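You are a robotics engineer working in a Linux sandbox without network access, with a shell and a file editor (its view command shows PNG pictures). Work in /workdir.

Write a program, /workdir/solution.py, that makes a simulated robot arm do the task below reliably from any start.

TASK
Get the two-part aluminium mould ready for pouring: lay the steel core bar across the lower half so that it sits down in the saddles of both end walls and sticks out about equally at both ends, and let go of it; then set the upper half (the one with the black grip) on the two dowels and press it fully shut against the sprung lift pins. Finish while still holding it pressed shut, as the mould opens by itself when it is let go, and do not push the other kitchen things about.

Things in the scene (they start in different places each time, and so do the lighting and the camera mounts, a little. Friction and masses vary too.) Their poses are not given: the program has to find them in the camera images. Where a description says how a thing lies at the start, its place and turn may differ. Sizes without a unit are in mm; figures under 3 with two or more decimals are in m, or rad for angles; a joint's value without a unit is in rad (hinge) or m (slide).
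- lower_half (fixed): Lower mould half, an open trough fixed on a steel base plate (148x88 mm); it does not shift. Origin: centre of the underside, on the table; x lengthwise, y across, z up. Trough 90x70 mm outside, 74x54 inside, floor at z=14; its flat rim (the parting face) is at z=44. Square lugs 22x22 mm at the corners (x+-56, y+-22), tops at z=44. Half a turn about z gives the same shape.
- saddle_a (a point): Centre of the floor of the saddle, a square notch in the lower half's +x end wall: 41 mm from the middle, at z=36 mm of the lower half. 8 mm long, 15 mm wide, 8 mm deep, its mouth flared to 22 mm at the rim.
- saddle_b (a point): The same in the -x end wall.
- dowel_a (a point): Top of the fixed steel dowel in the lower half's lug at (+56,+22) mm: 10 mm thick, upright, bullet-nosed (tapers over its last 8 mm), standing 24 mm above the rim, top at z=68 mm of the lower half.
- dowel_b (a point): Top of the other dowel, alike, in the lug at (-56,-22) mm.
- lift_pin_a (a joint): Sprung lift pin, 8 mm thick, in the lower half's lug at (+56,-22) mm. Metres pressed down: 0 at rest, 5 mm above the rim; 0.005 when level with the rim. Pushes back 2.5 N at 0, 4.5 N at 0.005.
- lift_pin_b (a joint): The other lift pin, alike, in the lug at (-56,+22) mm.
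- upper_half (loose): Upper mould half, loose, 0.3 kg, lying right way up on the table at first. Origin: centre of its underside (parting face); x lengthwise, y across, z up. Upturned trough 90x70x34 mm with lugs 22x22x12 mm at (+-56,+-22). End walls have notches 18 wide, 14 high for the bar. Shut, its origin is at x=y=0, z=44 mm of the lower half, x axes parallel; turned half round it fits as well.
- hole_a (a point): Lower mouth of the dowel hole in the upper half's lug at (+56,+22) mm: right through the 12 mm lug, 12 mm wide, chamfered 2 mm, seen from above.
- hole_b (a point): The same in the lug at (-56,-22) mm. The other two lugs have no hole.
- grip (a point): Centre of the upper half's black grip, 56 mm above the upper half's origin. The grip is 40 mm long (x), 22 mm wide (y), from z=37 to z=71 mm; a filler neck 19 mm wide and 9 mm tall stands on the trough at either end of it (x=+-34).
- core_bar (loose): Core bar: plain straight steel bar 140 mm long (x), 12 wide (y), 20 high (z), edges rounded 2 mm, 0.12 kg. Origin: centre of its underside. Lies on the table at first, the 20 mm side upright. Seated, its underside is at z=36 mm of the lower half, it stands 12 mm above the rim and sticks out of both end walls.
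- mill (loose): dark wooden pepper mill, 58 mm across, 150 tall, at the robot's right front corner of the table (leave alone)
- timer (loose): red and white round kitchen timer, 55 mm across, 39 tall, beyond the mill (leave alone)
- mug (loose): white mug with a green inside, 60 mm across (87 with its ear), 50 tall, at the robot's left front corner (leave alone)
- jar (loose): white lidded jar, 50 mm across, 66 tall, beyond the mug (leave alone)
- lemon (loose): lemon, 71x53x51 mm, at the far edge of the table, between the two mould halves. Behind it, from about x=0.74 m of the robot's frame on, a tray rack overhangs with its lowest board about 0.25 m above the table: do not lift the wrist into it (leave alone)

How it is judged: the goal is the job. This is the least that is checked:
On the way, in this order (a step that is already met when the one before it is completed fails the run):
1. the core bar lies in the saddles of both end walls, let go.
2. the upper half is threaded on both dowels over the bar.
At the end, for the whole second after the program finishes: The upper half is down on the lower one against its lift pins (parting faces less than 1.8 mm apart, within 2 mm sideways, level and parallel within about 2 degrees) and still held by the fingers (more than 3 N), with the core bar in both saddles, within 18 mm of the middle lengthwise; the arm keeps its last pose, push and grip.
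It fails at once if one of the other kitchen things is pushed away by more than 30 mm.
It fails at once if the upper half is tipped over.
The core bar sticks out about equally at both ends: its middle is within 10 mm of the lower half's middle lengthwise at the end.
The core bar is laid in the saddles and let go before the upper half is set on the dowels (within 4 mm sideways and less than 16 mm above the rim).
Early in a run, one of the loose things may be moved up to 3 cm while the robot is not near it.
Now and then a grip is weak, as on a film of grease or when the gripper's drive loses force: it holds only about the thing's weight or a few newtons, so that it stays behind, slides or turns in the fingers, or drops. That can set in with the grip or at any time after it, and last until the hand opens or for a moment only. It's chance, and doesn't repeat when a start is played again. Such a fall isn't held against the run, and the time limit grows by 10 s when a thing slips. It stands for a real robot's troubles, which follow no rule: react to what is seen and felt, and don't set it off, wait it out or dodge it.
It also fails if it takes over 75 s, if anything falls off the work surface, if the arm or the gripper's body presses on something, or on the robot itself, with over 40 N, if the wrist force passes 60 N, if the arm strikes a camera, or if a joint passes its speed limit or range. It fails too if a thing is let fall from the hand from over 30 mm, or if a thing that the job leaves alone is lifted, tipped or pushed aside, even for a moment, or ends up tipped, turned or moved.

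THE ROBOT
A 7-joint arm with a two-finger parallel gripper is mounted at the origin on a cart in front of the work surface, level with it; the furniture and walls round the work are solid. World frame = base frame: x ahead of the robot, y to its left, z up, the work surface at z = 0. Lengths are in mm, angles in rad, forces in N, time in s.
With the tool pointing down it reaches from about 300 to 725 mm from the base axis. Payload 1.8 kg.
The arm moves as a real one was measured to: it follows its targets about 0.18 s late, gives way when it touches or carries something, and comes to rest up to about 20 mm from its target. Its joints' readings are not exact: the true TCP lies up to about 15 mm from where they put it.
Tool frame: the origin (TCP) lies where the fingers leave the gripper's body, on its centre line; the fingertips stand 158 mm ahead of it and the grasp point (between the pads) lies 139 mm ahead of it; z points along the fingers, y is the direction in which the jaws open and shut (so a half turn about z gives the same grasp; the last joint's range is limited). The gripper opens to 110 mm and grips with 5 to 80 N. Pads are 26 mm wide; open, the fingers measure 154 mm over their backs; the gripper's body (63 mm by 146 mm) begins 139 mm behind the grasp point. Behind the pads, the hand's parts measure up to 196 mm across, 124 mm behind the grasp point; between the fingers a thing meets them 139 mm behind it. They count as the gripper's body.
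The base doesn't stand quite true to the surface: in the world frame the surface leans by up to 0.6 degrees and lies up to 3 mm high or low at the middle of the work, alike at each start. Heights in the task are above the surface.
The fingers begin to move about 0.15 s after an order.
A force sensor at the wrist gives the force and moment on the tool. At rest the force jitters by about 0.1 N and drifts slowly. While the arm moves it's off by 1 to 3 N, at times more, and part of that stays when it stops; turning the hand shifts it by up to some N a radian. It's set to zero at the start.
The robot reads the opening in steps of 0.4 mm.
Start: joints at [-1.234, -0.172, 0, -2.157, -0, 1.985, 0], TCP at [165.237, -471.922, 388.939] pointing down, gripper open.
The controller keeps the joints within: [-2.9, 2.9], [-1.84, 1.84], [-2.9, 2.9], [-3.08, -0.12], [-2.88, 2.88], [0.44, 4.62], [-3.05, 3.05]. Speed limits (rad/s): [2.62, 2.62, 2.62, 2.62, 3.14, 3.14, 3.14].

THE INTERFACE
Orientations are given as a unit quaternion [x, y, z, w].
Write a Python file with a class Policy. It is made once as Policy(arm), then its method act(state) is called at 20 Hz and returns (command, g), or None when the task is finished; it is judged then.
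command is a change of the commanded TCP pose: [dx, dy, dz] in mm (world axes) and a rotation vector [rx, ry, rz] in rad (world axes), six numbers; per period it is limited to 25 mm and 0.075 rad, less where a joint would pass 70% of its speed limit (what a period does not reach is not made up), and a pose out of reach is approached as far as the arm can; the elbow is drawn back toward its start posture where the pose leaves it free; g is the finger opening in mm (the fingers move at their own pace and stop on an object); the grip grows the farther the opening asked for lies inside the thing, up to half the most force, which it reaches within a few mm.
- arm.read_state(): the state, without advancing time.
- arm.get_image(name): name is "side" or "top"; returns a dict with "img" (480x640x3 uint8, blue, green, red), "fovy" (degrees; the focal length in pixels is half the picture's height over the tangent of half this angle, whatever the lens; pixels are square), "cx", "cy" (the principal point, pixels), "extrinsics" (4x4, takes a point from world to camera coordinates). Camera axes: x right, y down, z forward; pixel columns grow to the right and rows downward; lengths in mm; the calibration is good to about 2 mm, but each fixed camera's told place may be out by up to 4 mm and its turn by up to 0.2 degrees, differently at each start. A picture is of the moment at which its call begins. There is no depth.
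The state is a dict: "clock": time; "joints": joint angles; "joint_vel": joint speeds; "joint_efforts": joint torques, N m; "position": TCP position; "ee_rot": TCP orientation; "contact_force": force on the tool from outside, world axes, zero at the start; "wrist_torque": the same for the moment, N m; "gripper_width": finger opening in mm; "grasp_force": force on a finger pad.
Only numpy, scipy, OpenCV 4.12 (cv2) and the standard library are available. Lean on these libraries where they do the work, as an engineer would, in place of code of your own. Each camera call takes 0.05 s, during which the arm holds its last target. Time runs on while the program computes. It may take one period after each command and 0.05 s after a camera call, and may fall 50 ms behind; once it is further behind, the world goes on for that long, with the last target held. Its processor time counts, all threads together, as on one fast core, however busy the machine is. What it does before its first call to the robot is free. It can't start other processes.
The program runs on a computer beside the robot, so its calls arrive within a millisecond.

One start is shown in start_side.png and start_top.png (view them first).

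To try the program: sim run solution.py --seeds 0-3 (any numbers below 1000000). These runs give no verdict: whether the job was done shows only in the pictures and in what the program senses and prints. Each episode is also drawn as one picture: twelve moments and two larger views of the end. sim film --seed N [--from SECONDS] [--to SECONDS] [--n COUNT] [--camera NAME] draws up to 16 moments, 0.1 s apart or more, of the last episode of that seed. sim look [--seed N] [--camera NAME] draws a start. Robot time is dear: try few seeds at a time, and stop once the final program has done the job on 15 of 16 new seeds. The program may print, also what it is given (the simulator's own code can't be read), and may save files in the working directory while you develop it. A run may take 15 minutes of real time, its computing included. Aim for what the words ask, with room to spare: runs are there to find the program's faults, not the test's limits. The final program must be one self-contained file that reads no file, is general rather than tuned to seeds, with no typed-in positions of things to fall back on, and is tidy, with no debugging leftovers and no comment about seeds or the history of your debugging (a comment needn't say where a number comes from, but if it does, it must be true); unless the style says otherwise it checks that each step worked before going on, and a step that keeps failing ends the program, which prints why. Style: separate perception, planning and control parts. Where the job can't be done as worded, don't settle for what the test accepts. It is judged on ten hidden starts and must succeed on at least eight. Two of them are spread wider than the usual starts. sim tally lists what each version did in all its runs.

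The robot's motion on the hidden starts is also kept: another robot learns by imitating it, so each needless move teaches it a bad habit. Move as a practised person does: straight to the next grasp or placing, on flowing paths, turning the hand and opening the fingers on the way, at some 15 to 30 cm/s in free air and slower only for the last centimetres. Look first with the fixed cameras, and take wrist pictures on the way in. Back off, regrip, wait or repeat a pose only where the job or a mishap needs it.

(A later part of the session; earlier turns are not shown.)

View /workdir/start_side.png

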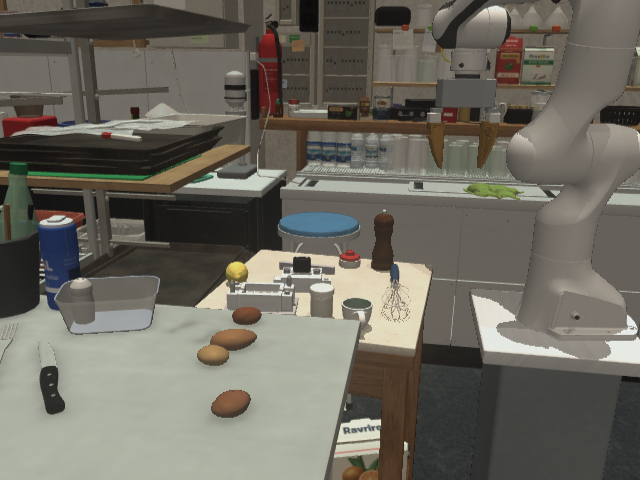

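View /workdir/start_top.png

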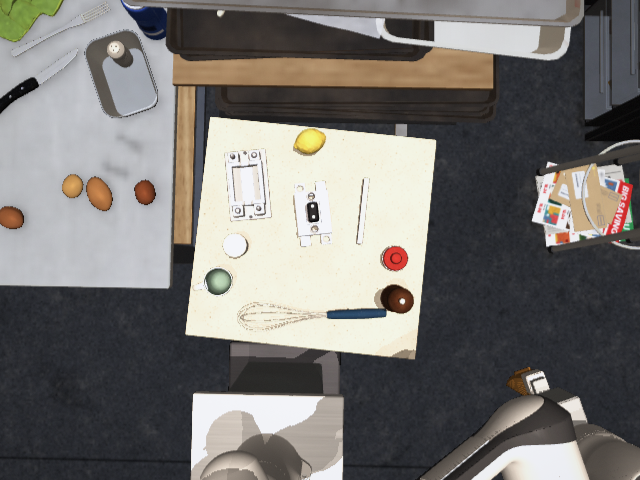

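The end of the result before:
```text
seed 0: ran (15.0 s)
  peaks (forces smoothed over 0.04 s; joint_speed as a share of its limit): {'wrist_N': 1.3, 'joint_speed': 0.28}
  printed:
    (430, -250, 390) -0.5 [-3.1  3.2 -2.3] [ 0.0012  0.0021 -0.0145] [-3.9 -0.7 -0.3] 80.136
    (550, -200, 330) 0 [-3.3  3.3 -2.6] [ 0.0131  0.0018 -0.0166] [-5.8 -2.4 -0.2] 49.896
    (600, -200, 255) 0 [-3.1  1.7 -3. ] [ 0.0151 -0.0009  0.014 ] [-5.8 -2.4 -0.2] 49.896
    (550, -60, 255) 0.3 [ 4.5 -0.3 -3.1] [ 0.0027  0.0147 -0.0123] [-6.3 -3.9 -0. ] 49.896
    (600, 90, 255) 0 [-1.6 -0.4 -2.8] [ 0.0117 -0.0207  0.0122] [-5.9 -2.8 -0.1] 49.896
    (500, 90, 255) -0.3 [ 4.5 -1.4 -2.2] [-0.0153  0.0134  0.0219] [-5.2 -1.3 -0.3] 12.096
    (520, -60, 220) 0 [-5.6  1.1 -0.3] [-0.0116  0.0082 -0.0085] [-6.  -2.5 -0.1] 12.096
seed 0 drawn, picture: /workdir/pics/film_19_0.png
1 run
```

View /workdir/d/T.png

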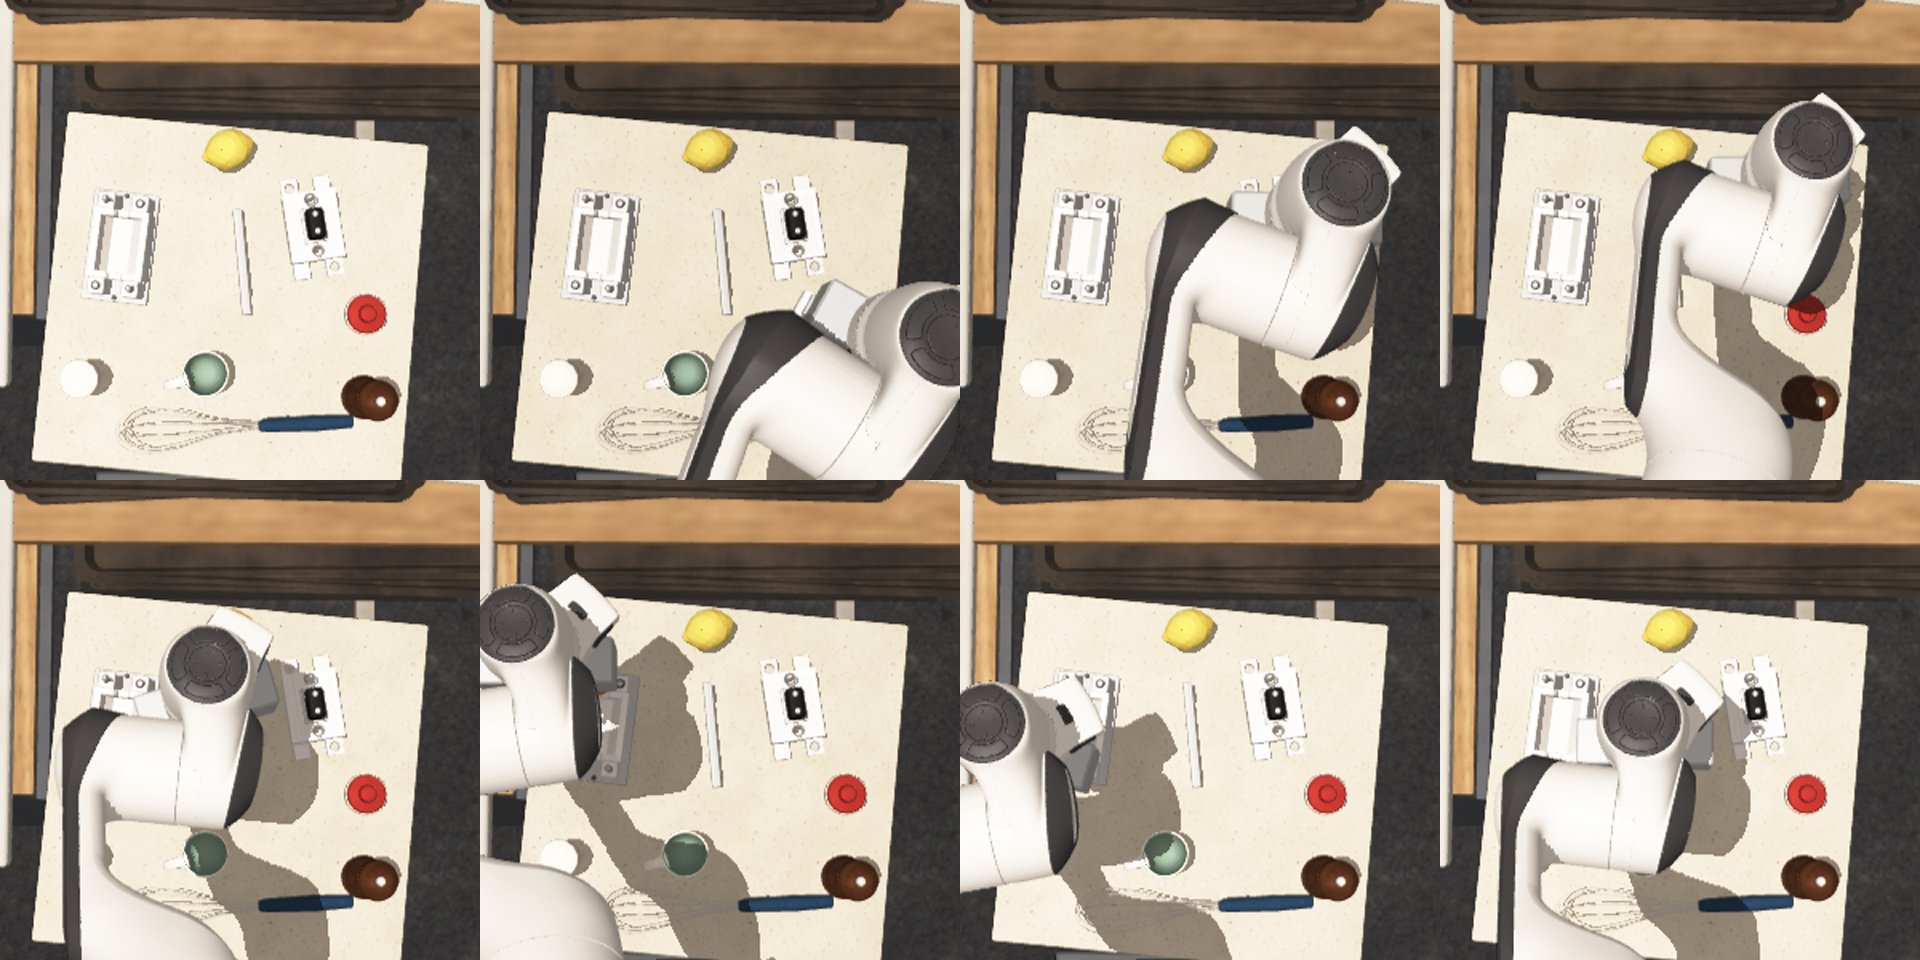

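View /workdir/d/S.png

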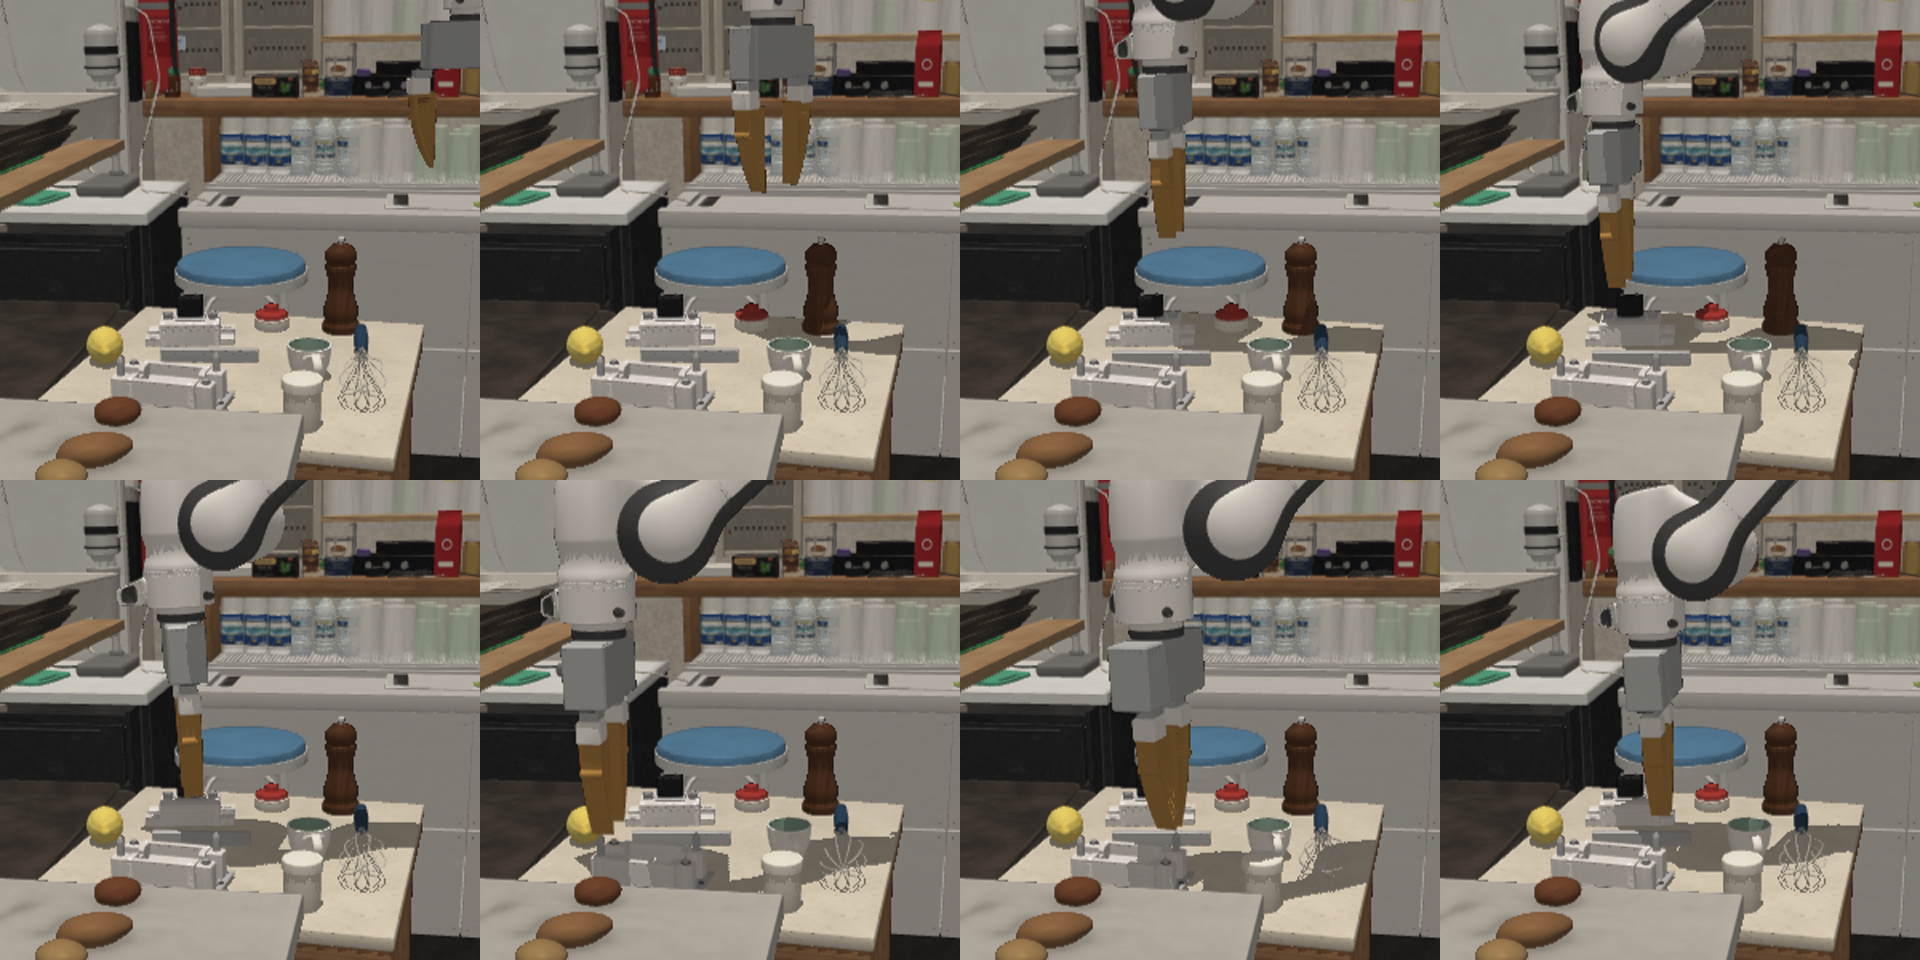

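```bash
cd /workdir; python3 -c "import matplotlib; print(matplotlib.__version__)"; cat > kin.py <<'E'
import numpy as np
DH=[(0,333,0),(0,0,-np.pi/2),(0,316,np.pi/2),(82.5,0,np.pi/2),(-82.5,384,-np.pi/2),(0,0,np.pi/2),(88,0,np.pi/2)]
def frames(q):
    T=np.eye(4);out=[]
    for (a,d,al),t in zip(DH,q):
        c,s,ca,sa=np.cos(t),np.sin(t),np.cos(al),np.sin(al)
        T=T@np.array([[c,-s,0,a],[s*ca,c*ca,-sa,-sa*d],[s*sa,c*sa,ca,ca*d],[0,0,0,1]]);out.append(T)
    return out
E
cat > a.py <<'E'
import pickle,numpy as np
from kin import *
from scipy.spatial.transform import Rotation as Ro
np.set_printoptions(precision=3,suppress=True,linewidth=200)
log,pics=pickle.load(open('d/m0.pkl','rb'))
for st,p,q,g in log[::60]:
    T=np.eye(4);T[:3,:3]=Ro.from_quat(st['ee_rot']).as_matrix();T[:3,3]=st['position']
    X=np.linalg.inv(frames(st['joints'])[-1])@T
    print(X[:3,3],Ro.from_matrix(X[:3,:3]).as_rotvec())
for st,p,q,g in log[50:200]:
    print('%.2f'%st['clock'],p,st['position']-p,(Ro.from_quat(st['ee_rot'])*Ro.from_quat(q).inv()).as_rotvec()*100,st['contact_force'],st['wrist_torque'],st['gripper_width'])
E
python3 a.py
```

```text
[  0.   -0.  190.5] [0. 0. 0.]
[  0.   -0.  190.5] [ 0.  0. -0.]
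[  0.   -0.  190.5] [0. 0. 0.]
[ -0.   -0.  190.5] [ 0. -0.  0.]
[ -0.   -0.  190.5] [ 0. -0.  0.]
2.60 [ 430.608 -249.747  389.696] [-3.67  2.95 -1.99] [ 0.124  0.206 -1.703] [-3.945 -0.668 -0.326] [0.012 0.171 0.027] 80.136
2.75 [ 432.361 -249.016  388.819] [-5.229  2.605 -0.907] [ 0.263  0.08  -2.326] [-3.893 -0.49  -0.447] [0.011 0.154 0.027] 80.136
2.80 [ 435.156 -247.852  387.422] [-7.992  1.505  0.519] [ 0.286  0.061 -3.472] [-3.781 -0.679 -0.423] [-0.014  0.147  0.028] 80.136
2.85 [ 438.889 -246.296  385.556] [-11.642   0.075   2.367] [ 0.316  0.051 -4.99 ] [-4.021 -1.029 -0.073] [-0.021  0.18   0.015] 80.136
2.90 [ 443.455 -244.394  383.273] [-15.927  -1.476   4.507] [ 0.371  0.057 -6.687] [-4.019 -1.073  0.018] [-0.037  0.187  0.002] 71.06400000000001
2.95 [ 448.75  -242.188  380.625] [-20.514  -2.959   6.829] [ 0.459  0.086 -8.363] [-4.019 -0.864  0.411] [-0.044  0.198  0.027] 57.834
3.00 [ 454.67  -239.721  377.665] [-25.059  -4.257   9.213] [ 0.567  0.119 -9.945] [-4.993 -1.721  0.311] [-0.047  0.233  0.022] 52.54200000000001
3.05 [ 461.111 -237.037  374.444] [-29.182  -5.349  11.516] [  0.648   0.076 -11.383] [-4.622 -1.5    0.701] [-0.037  0.246  0.013] 51.03000000000001
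3.10 [ 467.969 -234.18   371.016] [-32.748  -6.223  13.591] [  0.674  -0.016 -12.639] [-4.24  -0.28   0.561] [-0.047  0.245  0.032] 50.27400000000001
3.15 [ 475.139 -231.192  367.431] [-35.734  -6.882  15.344] [  0.665  -0.12  -13.702] [-4.6   -0.942 -0.016] [-0.048  0.237 -0.   ] 50.27400000000001
3.20 [ 482.517 -228.118  363.741] [-38.153  -7.343  16.705] [  0.651  -0.213 -14.567] [-5.197 -1.476  0.06 ] [-0.032  0.241  0.042] 49.896
3.25 [ 490. -225.  360.] [-40.014  -7.647  17.664] [  0.647  -0.287 -15.231] [-4.721 -1.331  0.536] [-0.03   0.238  0.036] 49.896
3.30 [ 497.483 -221.882  356.259] [-41.335  -7.823  18.216] [  0.658  -0.335 -15.693] [-4.774 -1.558 -0.158] [-0.027  0.23   0.04 ] 49.896
3.35 [ 504.861 -218.808  352.569] [-42.125  -7.909  18.406] [  0.684  -0.36  -15.954] [-5.302 -2.37   0.27 ] [-0.047  0.221  0.037] 49.896
3.40 [ 512.031 -215.82   348.984] [-42.392  -7.905  18.248] [  0.722  -0.36  -16.015] [-5.648 -1.752  0.591] [-0.011  0.229  0.023] 49.896
3.45 [ 518.889 -212.963  345.556] [-42.129  -7.79   17.775] [  0.765  -0.339 -15.873] [-5.457 -1.335  1.008] [-0.042  0.236  0.048] 49.896
3.50 [ 525.33  -210.279  342.335] [-41.311  -7.518  17.009] [  0.81   -0.302 -15.526] [-4.453 -1.004 -0.85 ] [-0.045  0.209  0.046] 49.896
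3.55 [ 531.25  -207.812  339.375] [-39.924  -7.032  15.968] [  0.857  -0.251 -14.971] [-4.752 -2.311 -1.166] [-0.053  0.211  0.049] 49.896
3.60 [ 536.545 -205.606  336.727] [-37.975  -6.317  14.663] [  0.91   -0.192 -14.209] [-5.809 -1.593 -1.403] [-0.038  0.192  0.045] 49.896
3.65 [ 541.111 -203.704  334.444] [-35.461  -5.37   13.107] [  0.967  -0.128 -13.241] [-5.818 -1.693 -0.767] [-0.042  0.197  0.064] 49.896
3.70 [ 544.844 -202.148  332.578] [-32.399  -4.209  11.296] [  1.031  -0.06  -12.07 ] [-5.172 -2.282  0.058] [-0.052  0.188  0.043] 49.896
3.75 [ 547.639 -200.984  331.181] [-28.786  -2.842   9.238] [  1.101   0.009 -10.694] [-5.254 -1.767 -0.508] [-0.03   0.191  0.059] 49.896
3.80 [ 549.392 -200.253  330.304] [-24.63   -1.29    6.923] [ 1.177  0.078 -9.117] [-4.778 -2.325  0.248] [-0.058  0.179  0.052] 49.896
3.85 [ 550. -200.  330.] [-19.922   0.449   4.351] [ 1.258  0.147 -7.335] [-4.553 -2.222 -0.08 ] [-0.053  0.179  0.056] 49.896
3.90 [ 550. -200.  330.] [-15.288   2.132   1.833] [ 1.347  0.216 -5.614] [-4.972 -2.369 -1.135] [-0.068  0.169  0.054] 49.896
3.95 [ 550. -200.  330.] [-11.423   3.475  -0.262] [ 1.443  0.284 -4.252] [-5.207 -1.728 -0.691] [-0.061  0.139  0.059] 49.896
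4.00 [ 550. -200.  330.] [-8.415  4.463 -1.896] [ 1.546  0.353 -3.277] [-5.736 -1.611 -0.441] [-0.042  0.14   0.033] 49.896
4.05 [ 550. -200.  330.] [-6.251  5.071 -3.018] [ 1.634  0.399 -2.643] [-5.208 -2.026 -0.36 ] [-0.043  0.161  0.054] 49.896
4.10 [ 550. -200.  330.] [-4.822  5.337 -3.645] [ 1.692  0.403 -2.249] [-5.226 -2.37  -0.408] [-0.053  0.161  0.072] 49.896
4.15 [ 550. -200.  330.] [-3.999  5.301 -3.83 ] [ 1.714  0.372 -2.014] [-5.358 -2.384 -0.343] [-0.052  0.192  0.04 ] 49.896
4.20 [ 550. -200.  330.] [-3.635  5.029 -3.668] [ 1.686  0.32  -1.877] [-5.416 -2.369 -0.097] [-0.098  0.192  0.058] 49.896
4.25 [ 550. -200.  330.] [-3.505  4.626 -3.336] [ 1.628  0.259 -1.798] [-5.458 -2.609  0.117] [-0.112  0.212  0.064] 49.896
4.30 [ 550. -200.  330.] [-3.398  4.185 -3.009] [ 1.566  0.202 -1.755] [-5.517 -2.539 -0.034] [-0.101  0.231  0.021] 49.896
4.35 [ 550. -200.  330.] [-3.328  3.799 -2.766] [ 1.51   0.163 -1.73 ] [-5.82  -2.697 -0.481] [-0.111  0.24   0.043] 49.896
4.40 [ 550. -200.  330.] [-3.292  3.51  -2.611] [ 1.459  0.142 -1.714] [-6.119 -2.441 -0.279] [-0.112  0.242  0.066] 49.896
4.45 [ 550. -200.  330.] [-3.274  3.331 -2.54 ] [ 1.416  0.138 -1.701] [-5.78  -2.391 -0.488] [-0.1    0.242  0.028] 49.896
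4.50 [ 550. -200.  330.] [-3.272  3.248 -2.54 ] [ 1.379  0.149 -1.689] [-5.759 -2.493 -0.254] [-0.1    0.227  0.063] 49.896
4.55 [ 550. -200.  330.] [-3.269  3.237 -2.57 ] [ 1.344  0.166 -1.675] [-5.728 -2.365 -0.257] [-0.107  0.22   0.062] 49.896
4.60 [ 550.562 -200.     329.158] [-3.819  3.267 -1.765] [ 1.312  0.184 -1.661] [-5.763 -2.405 -0.216] [-0.104  0.235  0.053] 49.896
4.75 [ 552.148 -200.     326.777] [-5.363  3.39   0.518] [ 1.226  0.232 -1.625] [-5.911 -2.558 -0.106] [-0.087  0.23   0.062] 49.896
4.80 [ 554.614 -200.     323.079] [-7.813  3.435  4.206] [ 1.212  0.239 -1.617] [-5.865 -2.422 -0.32 ] [-0.09   0.232  0.06 ] 49.896
4.85 [ 557.812 -200.     318.281] [-10.999   3.475   8.978] [ 1.199  0.249 -1.609] [-5.893 -2.598 -0.29 ] [-0.106  0.226  0.07 ] 49.896
4.90 [ 561.597 -200.     312.605] [-14.747   3.542  14.5  ] [ 1.188  0.275 -1.596] [-5.977 -2.552  0.103] [-0.102  0.268  0.047] 49.896
4.95 [ 565.82 -200.    306.27] [-18.652   3.689  20.223] [ 1.179  0.268 -1.556] [-6.122 -2.366  0.302] [-0.079  0.296  0.07 ] 49.896
5.00 [ 570.337 -200.     299.495] [-22.261   3.887  25.604] [ 1.164  0.16  -1.475] [-6.085 -2.835  0.589] [-0.098  0.304  0.066] 49.896
5.05 [ 575.  -200.   292.5] [-25.316   4.163  30.15 ] [ 1.172 -0.011 -1.345] [-6.256 -2.741  0.617] [-0.107  0.282  0.04 ] 49.896
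5.10 [ 579.663 -200.     285.505] [-27.671   4.463  33.506] [ 1.194 -0.186 -1.149] [-7.209 -2.285  0.098] [-0.092  0.294  0.05 ] 49.896
5.15 [ 584.18 -200.    278.73] [-29.225   4.736  35.46 ] [ 1.213 -0.325 -0.876] [-7.747 -2.943 -0.19 ] [-0.083  0.29   0.055] 49.896
5.20 [ 588.403 -200.     272.395] [-29.927   4.944  35.902] [ 1.248 -0.415 -0.553] [-6.032 -3.416 -0.088] [-0.08   0.288  0.06 ] 49.896
5.25 [ 592.188 -200.     266.719] [-29.742   5.092  34.825] [ 1.311 -0.454 -0.204] [-6.096 -3.965  0.729] [-0.094  0.286  0.045] 49.896
5.30 [ 595.386 -200.     261.921] [-28.676   5.159  32.277] [ 1.403 -0.445  0.147] [-5.267 -2.893 -0.353] [-0.091  0.246  0.06 ] 49.896
5.35 [ 597.852 -200.     258.223] [-26.741   5.142  28.34 ] [ 1.518 -0.396  0.482] [-5.719 -2.539  0.631] [-0.098  0.236  0.053] 49.896
5.40 [ 599.438 -200.     255.842] [-23.945   5.063  23.109] [ 1.651 -0.315  0.788] [-6.383 -1.928 -1.404] [-0.096  0.209  0.063] 49.896
5.45 [ 600. -200.  255.] [-20.308   4.929  16.679] [ 1.793 -0.211  1.044] [-6.001 -2.597 -0.207] [-0.1    0.196  0.069] 49.896
5.50 [ 600. -200.  255.] [-16.446   4.751  10.042] [ 1.93  -0.088  1.214] [-6.187 -3.114 -0.617] [-0.111  0.185  0.068] 49.896
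5.55 [ 600. -200.  255.] [-13.066   4.552   4.327] [2.059 0.045 1.324] [-5.461 -2.083  0.045] [-0.085  0.162  0.061] 49.896
5.60 [ 600. -200.  255.] [-10.308   4.351  -0.22 ] [2.184 0.184 1.398] [-5.588 -2.319 -0.643] [-0.116  0.182  0.062] 49.896
5.65 [ 600. -200.  255.] [-8.238  4.118 -3.423] [2.286 0.315 1.446] [-5.811 -2.558 -0.656] [-0.114  0.168  0.067] 49.896
5.70 [ 600. -200.  255.] [-6.801  3.825 -5.26 ] [2.328 0.415 1.465] [-5.548 -2.844 -0.847] [-0.112  0.213  0.036] 49.896
5.75 [ 600. -200.  255.] [-5.806  3.485 -5.908] [2.297 0.417 1.462] [-5.341 -2.844 -0.428] [-0.108  0.181  0.052] 49.896
5.80 [ 600. -200.  255.] [-5.155  3.125 -5.642] [2.206 0.33  1.446] [-5.521 -2.54  -0.468] [-0.127  0.198  0.052] 49.896
5.85 [ 600. -200.  255.] [-4.627  2.774 -4.92 ] [2.088 0.195 1.428] [-5.531 -2.581 -0.232] [-0.127  0.204  0.048] 49.896
5.90 [ 600. -200.  255.] [-4.077  2.439 -4.173] [1.97  0.053 1.412] [-5.677 -3.152  0.253] [-0.124  0.207  0.058] 49.896
5.95 [ 600. -200.  255.] [-3.631  2.172 -3.567] [ 1.864 -0.057  1.403] [-5.302 -2.761  0.143] [-0.142  0.196  0.048] 49.896
6.00 [ 600. -200.  255.] [-3.328  1.981 -3.165] [ 1.772 -0.125  1.396] [-5.448 -2.39   0.219] [-0.092  0.211  0.071] 49.896
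6.05 [ 600. -200.  255.] [-3.165  1.867 -2.961] [ 1.694 -0.15   1.396] [-5.868 -2.487  0.032] [-0.117  0.241  0.056] 49.896
6.10 [ 600. -200.  255.] [-3.111  1.795 -2.907] [ 1.628 -0.144  1.396] [-5.797 -2.213 -0.195] [-0.102  0.221  0.046] 49.896
6.15 [ 600. -200.  255.] [-3.117  1.768 -2.937] [ 1.568 -0.119  1.4  ] [-5.887 -2.349 -0.259] [-0.099  0.246  0.032] 49.896
6.20 [ 599.638 -198.985  255.   ] [-2.768  0.728 -2.979] [ 1.511 -0.09   1.186] [-5.779 -2.416 -0.156] [-0.12   0.227  0.048] 49.896
6.35 [ 598.6  -196.08  255.  ] [-1.762 -2.233 -3.081] [ 1.361 -0.018  0.574] [-5.806 -2.363 -0.191] [-0.084  0.244  0.049] 49.896
6.40 [ 596.962 -191.495  255.   ] [-0.117 -6.785 -3.096] [ 1.337 -0.001 -0.4  ] [-5.791 -2.474 -0.278] [-0.091  0.226  0.052] 49.896
6.45 [ 594.8  -185.44  255.  ] [  2.092 -12.695  -3.109] [ 1.319  0.016 -1.671] [-5.89  -2.577 -0.239] [-0.119  0.239  0.05 ] 49.896
6.50 [ 592.188 -178.125  255.   ] [  4.88  -19.474  -3.118] [ 1.31   0.031 -3.148] [-6.376 -3.115 -0.27 ] [-0.169  0.254  0.054] 49.896
6.55 [ 589.2  -169.76  255.  ] [  8.289 -26.57   -3.113] [ 1.308  0.044 -4.727] [-6.674 -3.777 -0.282] [-0.204  0.263  0.06 ] 49.896
6.60 [ 585.913 -160.555  255.   ] [ 12.26  -33.447  -3.187] [ 1.313  0.077 -6.314] [-6.182 -4.029  0.047] [-0.229  0.236  0.049] 49.896
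6.65 [ 582.4  -150.72  255.  ] [ 16.349 -39.583  -3.567] [ 1.336  0.205 -7.831] [-4.878 -4.075 -0.024] [-0.246  0.161  0.052] 49.896
6.70 [ 578.737 -140.465  255.   ] [ 20.047 -44.544  -4.268] [ 1.367  0.447 -9.216] [-4.199 -3.991  0.6  ] [-0.246  0.159  0.05 ] 49.896
6.75 [ 575. -130.  255.] [ 23.279 -48.099  -5.134] [  1.385   0.664 -10.372] [-5.54  -4.294  0.029] [-0.242  0.174  0.065] 49.896
6.80 [ 571.263 -119.535  255.   ] [ 25.951 -50.095  -5.996] [  1.419   0.825 -11.149] [-5.936 -4.222 -0.616] [-0.222  0.154  0.069] 49.896
6.85 [ 567.6  -109.28  255.  ] [ 27.952 -50.556  -6.707] [  1.469   0.953 -11.577] [-4.471 -3.8    0.798] [-0.201  0.168  0.065] 49.896
6.90 [564.087 -99.445 255.   ] [ 29.214 -49.623  -7.169] [  1.519   1.067 -11.702] [-6.223 -3.542  1.569] [-0.165  0.163  0.066] 49.896
6.95 [560.8  -90.24 255.  ] [ 29.71  -47.48   -7.342] [  1.552   1.171 -11.558] [-6.162 -3.373  0.35 ] [-0.133  0.17   0.048] 49.896
7.00 [557.812 -81.875 255.   ] [ 29.458 -44.29   -7.231] [  1.555   1.265 -11.166] [-5.896 -3.184  0.227] [-0.112  0.19   0.06 ] 49.896
7.05 [555.2  -74.56 255.  ] [ 28.486 -40.168  -6.891] [  1.524   1.345 -10.542] [-6.067 -3.722  0.576] [-0.065  0.2    0.051] 49.896
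7.10 [553.038 -68.505 255.   ] [ 26.834 -35.208  -6.4  ] [ 1.46   1.412 -9.698] [-5.82  -2.579  0.784] [-0.046  0.205  0.07 ] 49.896
7.15 [551.4  -63.92 255.  ] [ 24.564 -29.45   -5.822] [ 1.369  1.465 -8.635] [-5.639 -2.177  1.362] [-0.057  0.216  0.08 ] 49.896
7.20 [550.362 -61.015 255.   ] [ 21.722 -22.935  -5.229] [ 1.257  1.507 -7.364] [-6.854 -2.76   0.278] [-0.006  0.227  0.048] 49.896
7.25 [550. -60. 255.] [ 18.376 -15.656  -4.664] [ 1.131  1.535 -5.888] [-6.864 -2.444 -0.858] [-0.023  0.255  0.058] 49.896
7.30 [550. -60. 255.] [14.957 -8.681 -4.157] [ 0.998  1.554 -4.437] [-6.722 -2.999 -0.351] [0.002 0.259 0.081] 49.896
7.35 [550. -60. 255.] [11.954 -3.213 -3.714] [ 0.863  1.565 -3.279] [-6.099 -2.832  0.622] [0.03  0.268 0.045] 49.896
7.40 [550. -60. 255.] [ 9.471  0.6   -3.331] [ 0.735  1.567 -2.446] [-6.889 -2.577  0.691] [-0.008  0.268  0.075] 49.896
7.45 [550. -60. 255.] [ 7.575  2.83  -3.016] [ 0.636  1.56  -1.908] [-6.864 -2.6   -0.129] [-0.021  0.278  0.071] 49.896
7.50 [550. -60. 255.] [ 6.256  3.709 -2.777] [ 0.569  1.54  -1.586] [-6.581 -3.078  0.18 ] [-0.032  0.239  0.08 ] 49.896
7.55 [550. -60. 255.] [ 5.435  3.681 -2.65 ] [ 0.526  1.516 -1.402] [-6.256 -3.394  0.045] [-0.08   0.245  0.069] 49.896
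7.60 [550. -60. 255.] [ 5.007  3.2   -2.652] [ 0.496  1.495 -1.301] [-6.294 -3.556 -0.143] [-0.105  0.234  0.072] 49.896
7.65 [550. -60. 255.] [ 4.845  2.488 -2.761] [ 0.476  1.48  -1.256] [-6.292 -3.861 -0.192] [-0.117  0.198  0.068] 49.896
7.70 [550. -60. 255.] [ 4.727  1.69  -2.878] [ 0.456  1.468 -1.245] [-6.229 -3.633 -0.367] [-0.112  0.206  0.061] 49.896
7.75 [550. -60. 255.] [ 4.624  0.929 -2.962] [ 0.433  1.464 -1.25 ] [-6.441 -3.782 -0.153] [-0.138  0.21   0.055] 49.896
7.80 [550. -60. 255.] [ 4.548  0.313 -3.011] [ 0.405  1.465 -1.258] [-6.13  -3.647 -0.128] [-0.125  0.208  0.066] 49.896
7.85 [550. -60. 255.] [ 4.51  -0.109 -3.039] [ 0.373  1.467 -1.264] [-6.08  -3.944  0.009] [-0.15   0.211  0.077] 49.896
7.90 [550. -60. 255.] [ 4.498 -0.324 -3.059] [ 0.338  1.468 -1.263] [-6.225 -3.765  0.105] [-0.123  0.208  0.065] 49.896
7.95 [550. -60. 255.] [ 4.503 -0.354 -3.082] [ 0.303  1.47  -1.254] [-6.174 -3.854 -0.041] [-0.14   0.223  0.063] 49.896
8.00 [550.362 -58.913 255.   ] [ 4.154 -1.362 -3.105] [ 0.271  1.473 -1.017] [-6.259 -3.874 -0.029] [-0.123  0.205  0.071] 49.896
8.15 [551.4 -55.8 255. ] [ 3.175 -4.045 -3.165] [ 0.186  1.483 -0.304] [-6.271 -3.769 -0.046] [-0.114  0.22   0.048] 49.896
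8.20 [553.038 -50.888 255.   ] [ 1.553 -8.825 -3.174] [0.179 1.483 0.705] [-6.218 -3.818  0.002] [-0.131  0.214  0.063] 49.896
8.25 [555.2 -44.4 255. ] [ -0.574 -15.109  -3.176] [0.175 1.478 2.04 ] [-6.273 -4.29   0.096] [-0.145  0.233  0.076] 49.896
8.30 [557.812 -36.562 255.   ] [ -3.096 -22.362  -3.176] [0.169 1.466 3.715] [-6.225 -4.625  0.125] [-0.182  0.226  0.076] 49.896
8.35 [560.8 -27.6 255. ] [ -5.877 -29.934  -3.153] [0.164 1.436 5.721] [-6.847 -5.504  0.342] [-0.243  0.235  0.07 ] 49.896
8.40 [564.087 -17.738 255.   ] [ -8.802 -37.136  -3.117] [0.161 1.388 7.505] [-6.669 -5.335  0.541] [-0.265  0.241  0.061] 49.896
8.45 [567.6  -7.2 255. ] [-11.77  -43.361  -3.057] [0.152 1.318 8.838] [-7.278 -5.466  0.226] [-0.285  0.237  0.083] 49.896
8.50 [571.263   3.788 255.   ] [-14.731 -48.219  -2.976] [0.134 1.229 9.818] [-6.528 -5.028 -0.093] [-0.283  0.227  0.085] 49.896
8.55 [575.  15. 255.] [-17.623 -51.535  -2.74 ] [ 0.11   1.135 10.516] [-6.238 -5.435 -0.589] [-0.239  0.252  0.076] 49.896
8.60 [578.737  26.213 255.   ] [-20.179 -53.3    -2.171] [ 0.085  0.994 10.978] [-6.348 -5.485 -0.922] [-0.227  0.285  0.08 ] 49.896
8.65 [582.4  37.2 255. ] [-22.054 -53.574  -1.312] [ 0.08   0.75  11.226] [-6.834 -6.442 -1.265] [-0.183  0.303  0.067] 49.896
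8.70 [585.913  47.738 255.   ] [-23.171 -52.436  -0.324] [ 0.121  0.423 11.27 ] [-6.799 -5.006  0.457] [-0.146  0.291  0.051] 49.896
8.75 [589.2  57.6 255. ] [-23.571 -50.057   0.626] [ 0.213  0.048 11.112] [-5.133 -3.165  0.463] [-0.108  0.276  0.04 ] 49.896
8.80 [592.188  66.562 255.   ] [-23.327 -46.6     1.398] [ 0.355 -0.339 10.751] [-5.638 -2.764 -0.55 ] [-0.058  0.275  0.069] 49.896
8.85 [594.8  74.4 255. ] [-22.512 -42.218   1.913] [ 0.537 -0.713 10.182] [-7.336 -2.307 -0.952] [-0.046  0.261  0.058] 49.896
8.90 [596.962  80.887 255.   ] [-21.166 -37.009   2.125] [ 0.744 -1.056  9.406] [-5.978 -3.53  -0.223] [-0.033  0.258  0.067] 49.896
8.95 [598.6  85.8 255. ] [-19.308 -31.051   2.049] [ 0.913 -1.362  8.444] [-7.759 -3.449 -0.582] [0.002 0.261 0.064] 49.896
9.00 [599.638  88.912 255.   ] [-16.952 -24.328   1.717] [ 1.039 -1.63   7.282] [-6.17  -3.004  0.958] [0.03  0.255 0.066] 49.896
9.05 [600.  90. 255.] [-14.109 -16.775   1.183] [ 1.149 -1.857  5.915] [-6.72  -2.7    0.305] [0.028 0.241 0.069] 49.896
9.10 [600.  90. 255.] [-11.19   -9.419   0.499] [ 1.263 -2.038  4.581] [-6.276 -2.098 -0.227] [0.06  0.226 0.06 ] 49.896
9.15 [600.  90. 255.] [-8.669 -3.516 -0.27 ] [ 1.382 -2.153  3.539] [-5.086 -1.472  0.265] [0.067 0.197 0.057] 49.896
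9.20 [600.  90. 255.] [-6.662  0.786 -1.065] [ 1.502 -2.183  2.825] [-5.429 -2.159 -0.401] [0.072 0.197 0.067] 49.896
9.25 [600.  90. 255.] [-5.151  3.402 -1.815] [ 1.603 -2.16   2.4  ] [-5.579 -1.627 -0.089] [0.062 0.217 0.06 ] 49.896
9.30 [600.  90. 255.] [-4.065  4.496 -2.438] [ 1.665 -2.115  2.149] [-5.646 -2.011 -0.379] [0.026 0.252 0.045] 49.896
9.35 [600.  90. 255.] [-3.304  4.421 -2.872] [ 1.689 -2.067  1.985] [-5.346 -2.033 -0.364] [-0.028  0.241  0.044] 49.896
9.40 [600.  90. 255.] [-2.771  3.566 -3.099] [ 1.663 -2.032  1.829] [-6.12  -2.417  0.006] [-0.062  0.243  0.068] 49.896
9.45 [600.  90. 255.] [-2.415  2.359 -3.138] [ 1.608 -2.013  1.63 ] [-5.821 -2.56  -0.028] [-0.098  0.248  0.054] 49.896
9.50 [600.  90. 255.] [-2.168  1.164 -3.052] [ 1.539 -2.008  1.438] [-5.948 -2.738 -0.187] [-0.119  0.267  0.049] 49.896
9.55 [600.  90. 255.] [-1.943  0.217 -2.944] [ 1.47  -2.013  1.287] [-5.69  -2.858 -0.306] [-0.121  0.267  0.046] 49.896
9.60 [600.  90. 255.] [-1.764 -0.406 -2.848] [ 1.404 -2.027  1.19 ] [-5.585 -3.056  0.296] [-0.117  0.258  0.068] 49.896
9.65 [600.  90. 255.] [-1.653 -0.702 -2.791] [ 1.34  -2.04   1.149] [-5.786 -3.099 -0.031] [-0.108  0.263  0.047] 49.896
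9.70 [600.  90. 255.] [-1.597 -0.749 -2.763] [ 1.28  -2.053  1.149] [-5.905 -2.921 -0.098] [-0.102  0.249  0.049] 49.896
9.75 [600.  90. 255.] [-1.585 -0.628 -2.766] [ 1.222 -2.063  1.177] [-5.973 -2.983 -0.129] [-0.091  0.267  0.048] 49.896
9.80 [599.275  90.    255.   ] [-0.876 -0.431 -2.784] [ 1.164 -2.071  1.435] [-5.92  -2.771 -0.092] [-0.081  0.265  0.032] 49.896
9.95 [597.2  90.  255. ] [ 1.127  0.061 -2.878] [ 1.007 -2.081  2.161] [-5.925 -2.761  0.054] [-0.079  0.262  0.055] 49.896
10.00 [593.925  90.    255.   ] [ 4.388  0.14  -2.896] [ 0.973 -2.086  3.161] [-5.923 -2.823  0.029] [-0.075  0.26   0.068] 49.896
10.05 [589.6  90.  255. ] [ 8.711  0.14  -2.91 ] [ 0.932 -2.093  4.459] [-6.004 -2.692 -0.005] [-0.052  0.267  0.055] 49.896
10.10 [584.375  90.    255.   ] [13.919  0.062 -2.951] [ 0.873 -2.088  5.88 ] [-5.718 -2.739  0.182] [-0.085  0.242  0.044] 40.824000000000005
10.15 [578.4  90.  255. ] [19.832  0.009 -3.02 ] [ 0.802 -2.059  7.224] [-5.629 -2.347 -0.145] [-0.076  0.269  0.04 ] 24.57
10.20 [571.825  90.    255.   ] [26.23   0.071 -3.21 ] [ 0.723 -2.006  8.437] [-5.668 -2.479 -0.01 ] [-0.088  0.218  0.071] 16.632
10.25 [564.8  90.  255. ] [32.586  0.263 -3.784] [ 0.632 -1.873  9.497] [-5.671 -2.345  0.255] [-0.091  0.137  0.053] 13.608
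10.30 [557.475  90.    255.   ] [38.122  0.511 -4.795] [ 0.509 -1.578 10.386] [-4.592 -2.738  0.402] [-0.046  0.103  0.043] 12.474
10.35 [550.  90. 255.] [42.463  0.766 -6.02 ] [ 0.347 -1.137 11.096] [-4.8   -3.194 -0.651] [-0.056  0.084  0.064] 12.096
10.40 [542.525  90.    255.   ] [45.495  1.016 -7.182] [ 0.15  -0.598 11.616] [-5.147 -1.731 -0.003] [-0.033  0.121  0.065] 12.096
10.45 [535.2  90.  255. ] [47.239  1.245 -8.078] [-0.076 -0.01  11.939] [-5.159 -1.372 -0.933] [-0.008  0.113  0.056] 12.096
10.50 [528.175  90.    255.   ] [47.776  1.452 -8.563] [-0.324  0.577 12.061] [-4.784 -2.578  0.495] [-0.032  0.124  0.04 ] 12.096
10.55 [521.6  90.  255. ] [47.22   1.621 -8.603] [-0.579  1.113 11.971] [-4.671 -2.237  0.171] [-0.021  0.146  0.043] 12.096
Traceback (most recent call last):
  File "<string>", line 1, in <module>
    import matplotlib; print(matplotlib.__version__)
    ^^^^^^^^^^^^^^^^^
ModuleNotFoundError: No module named 'matplotlib'
```

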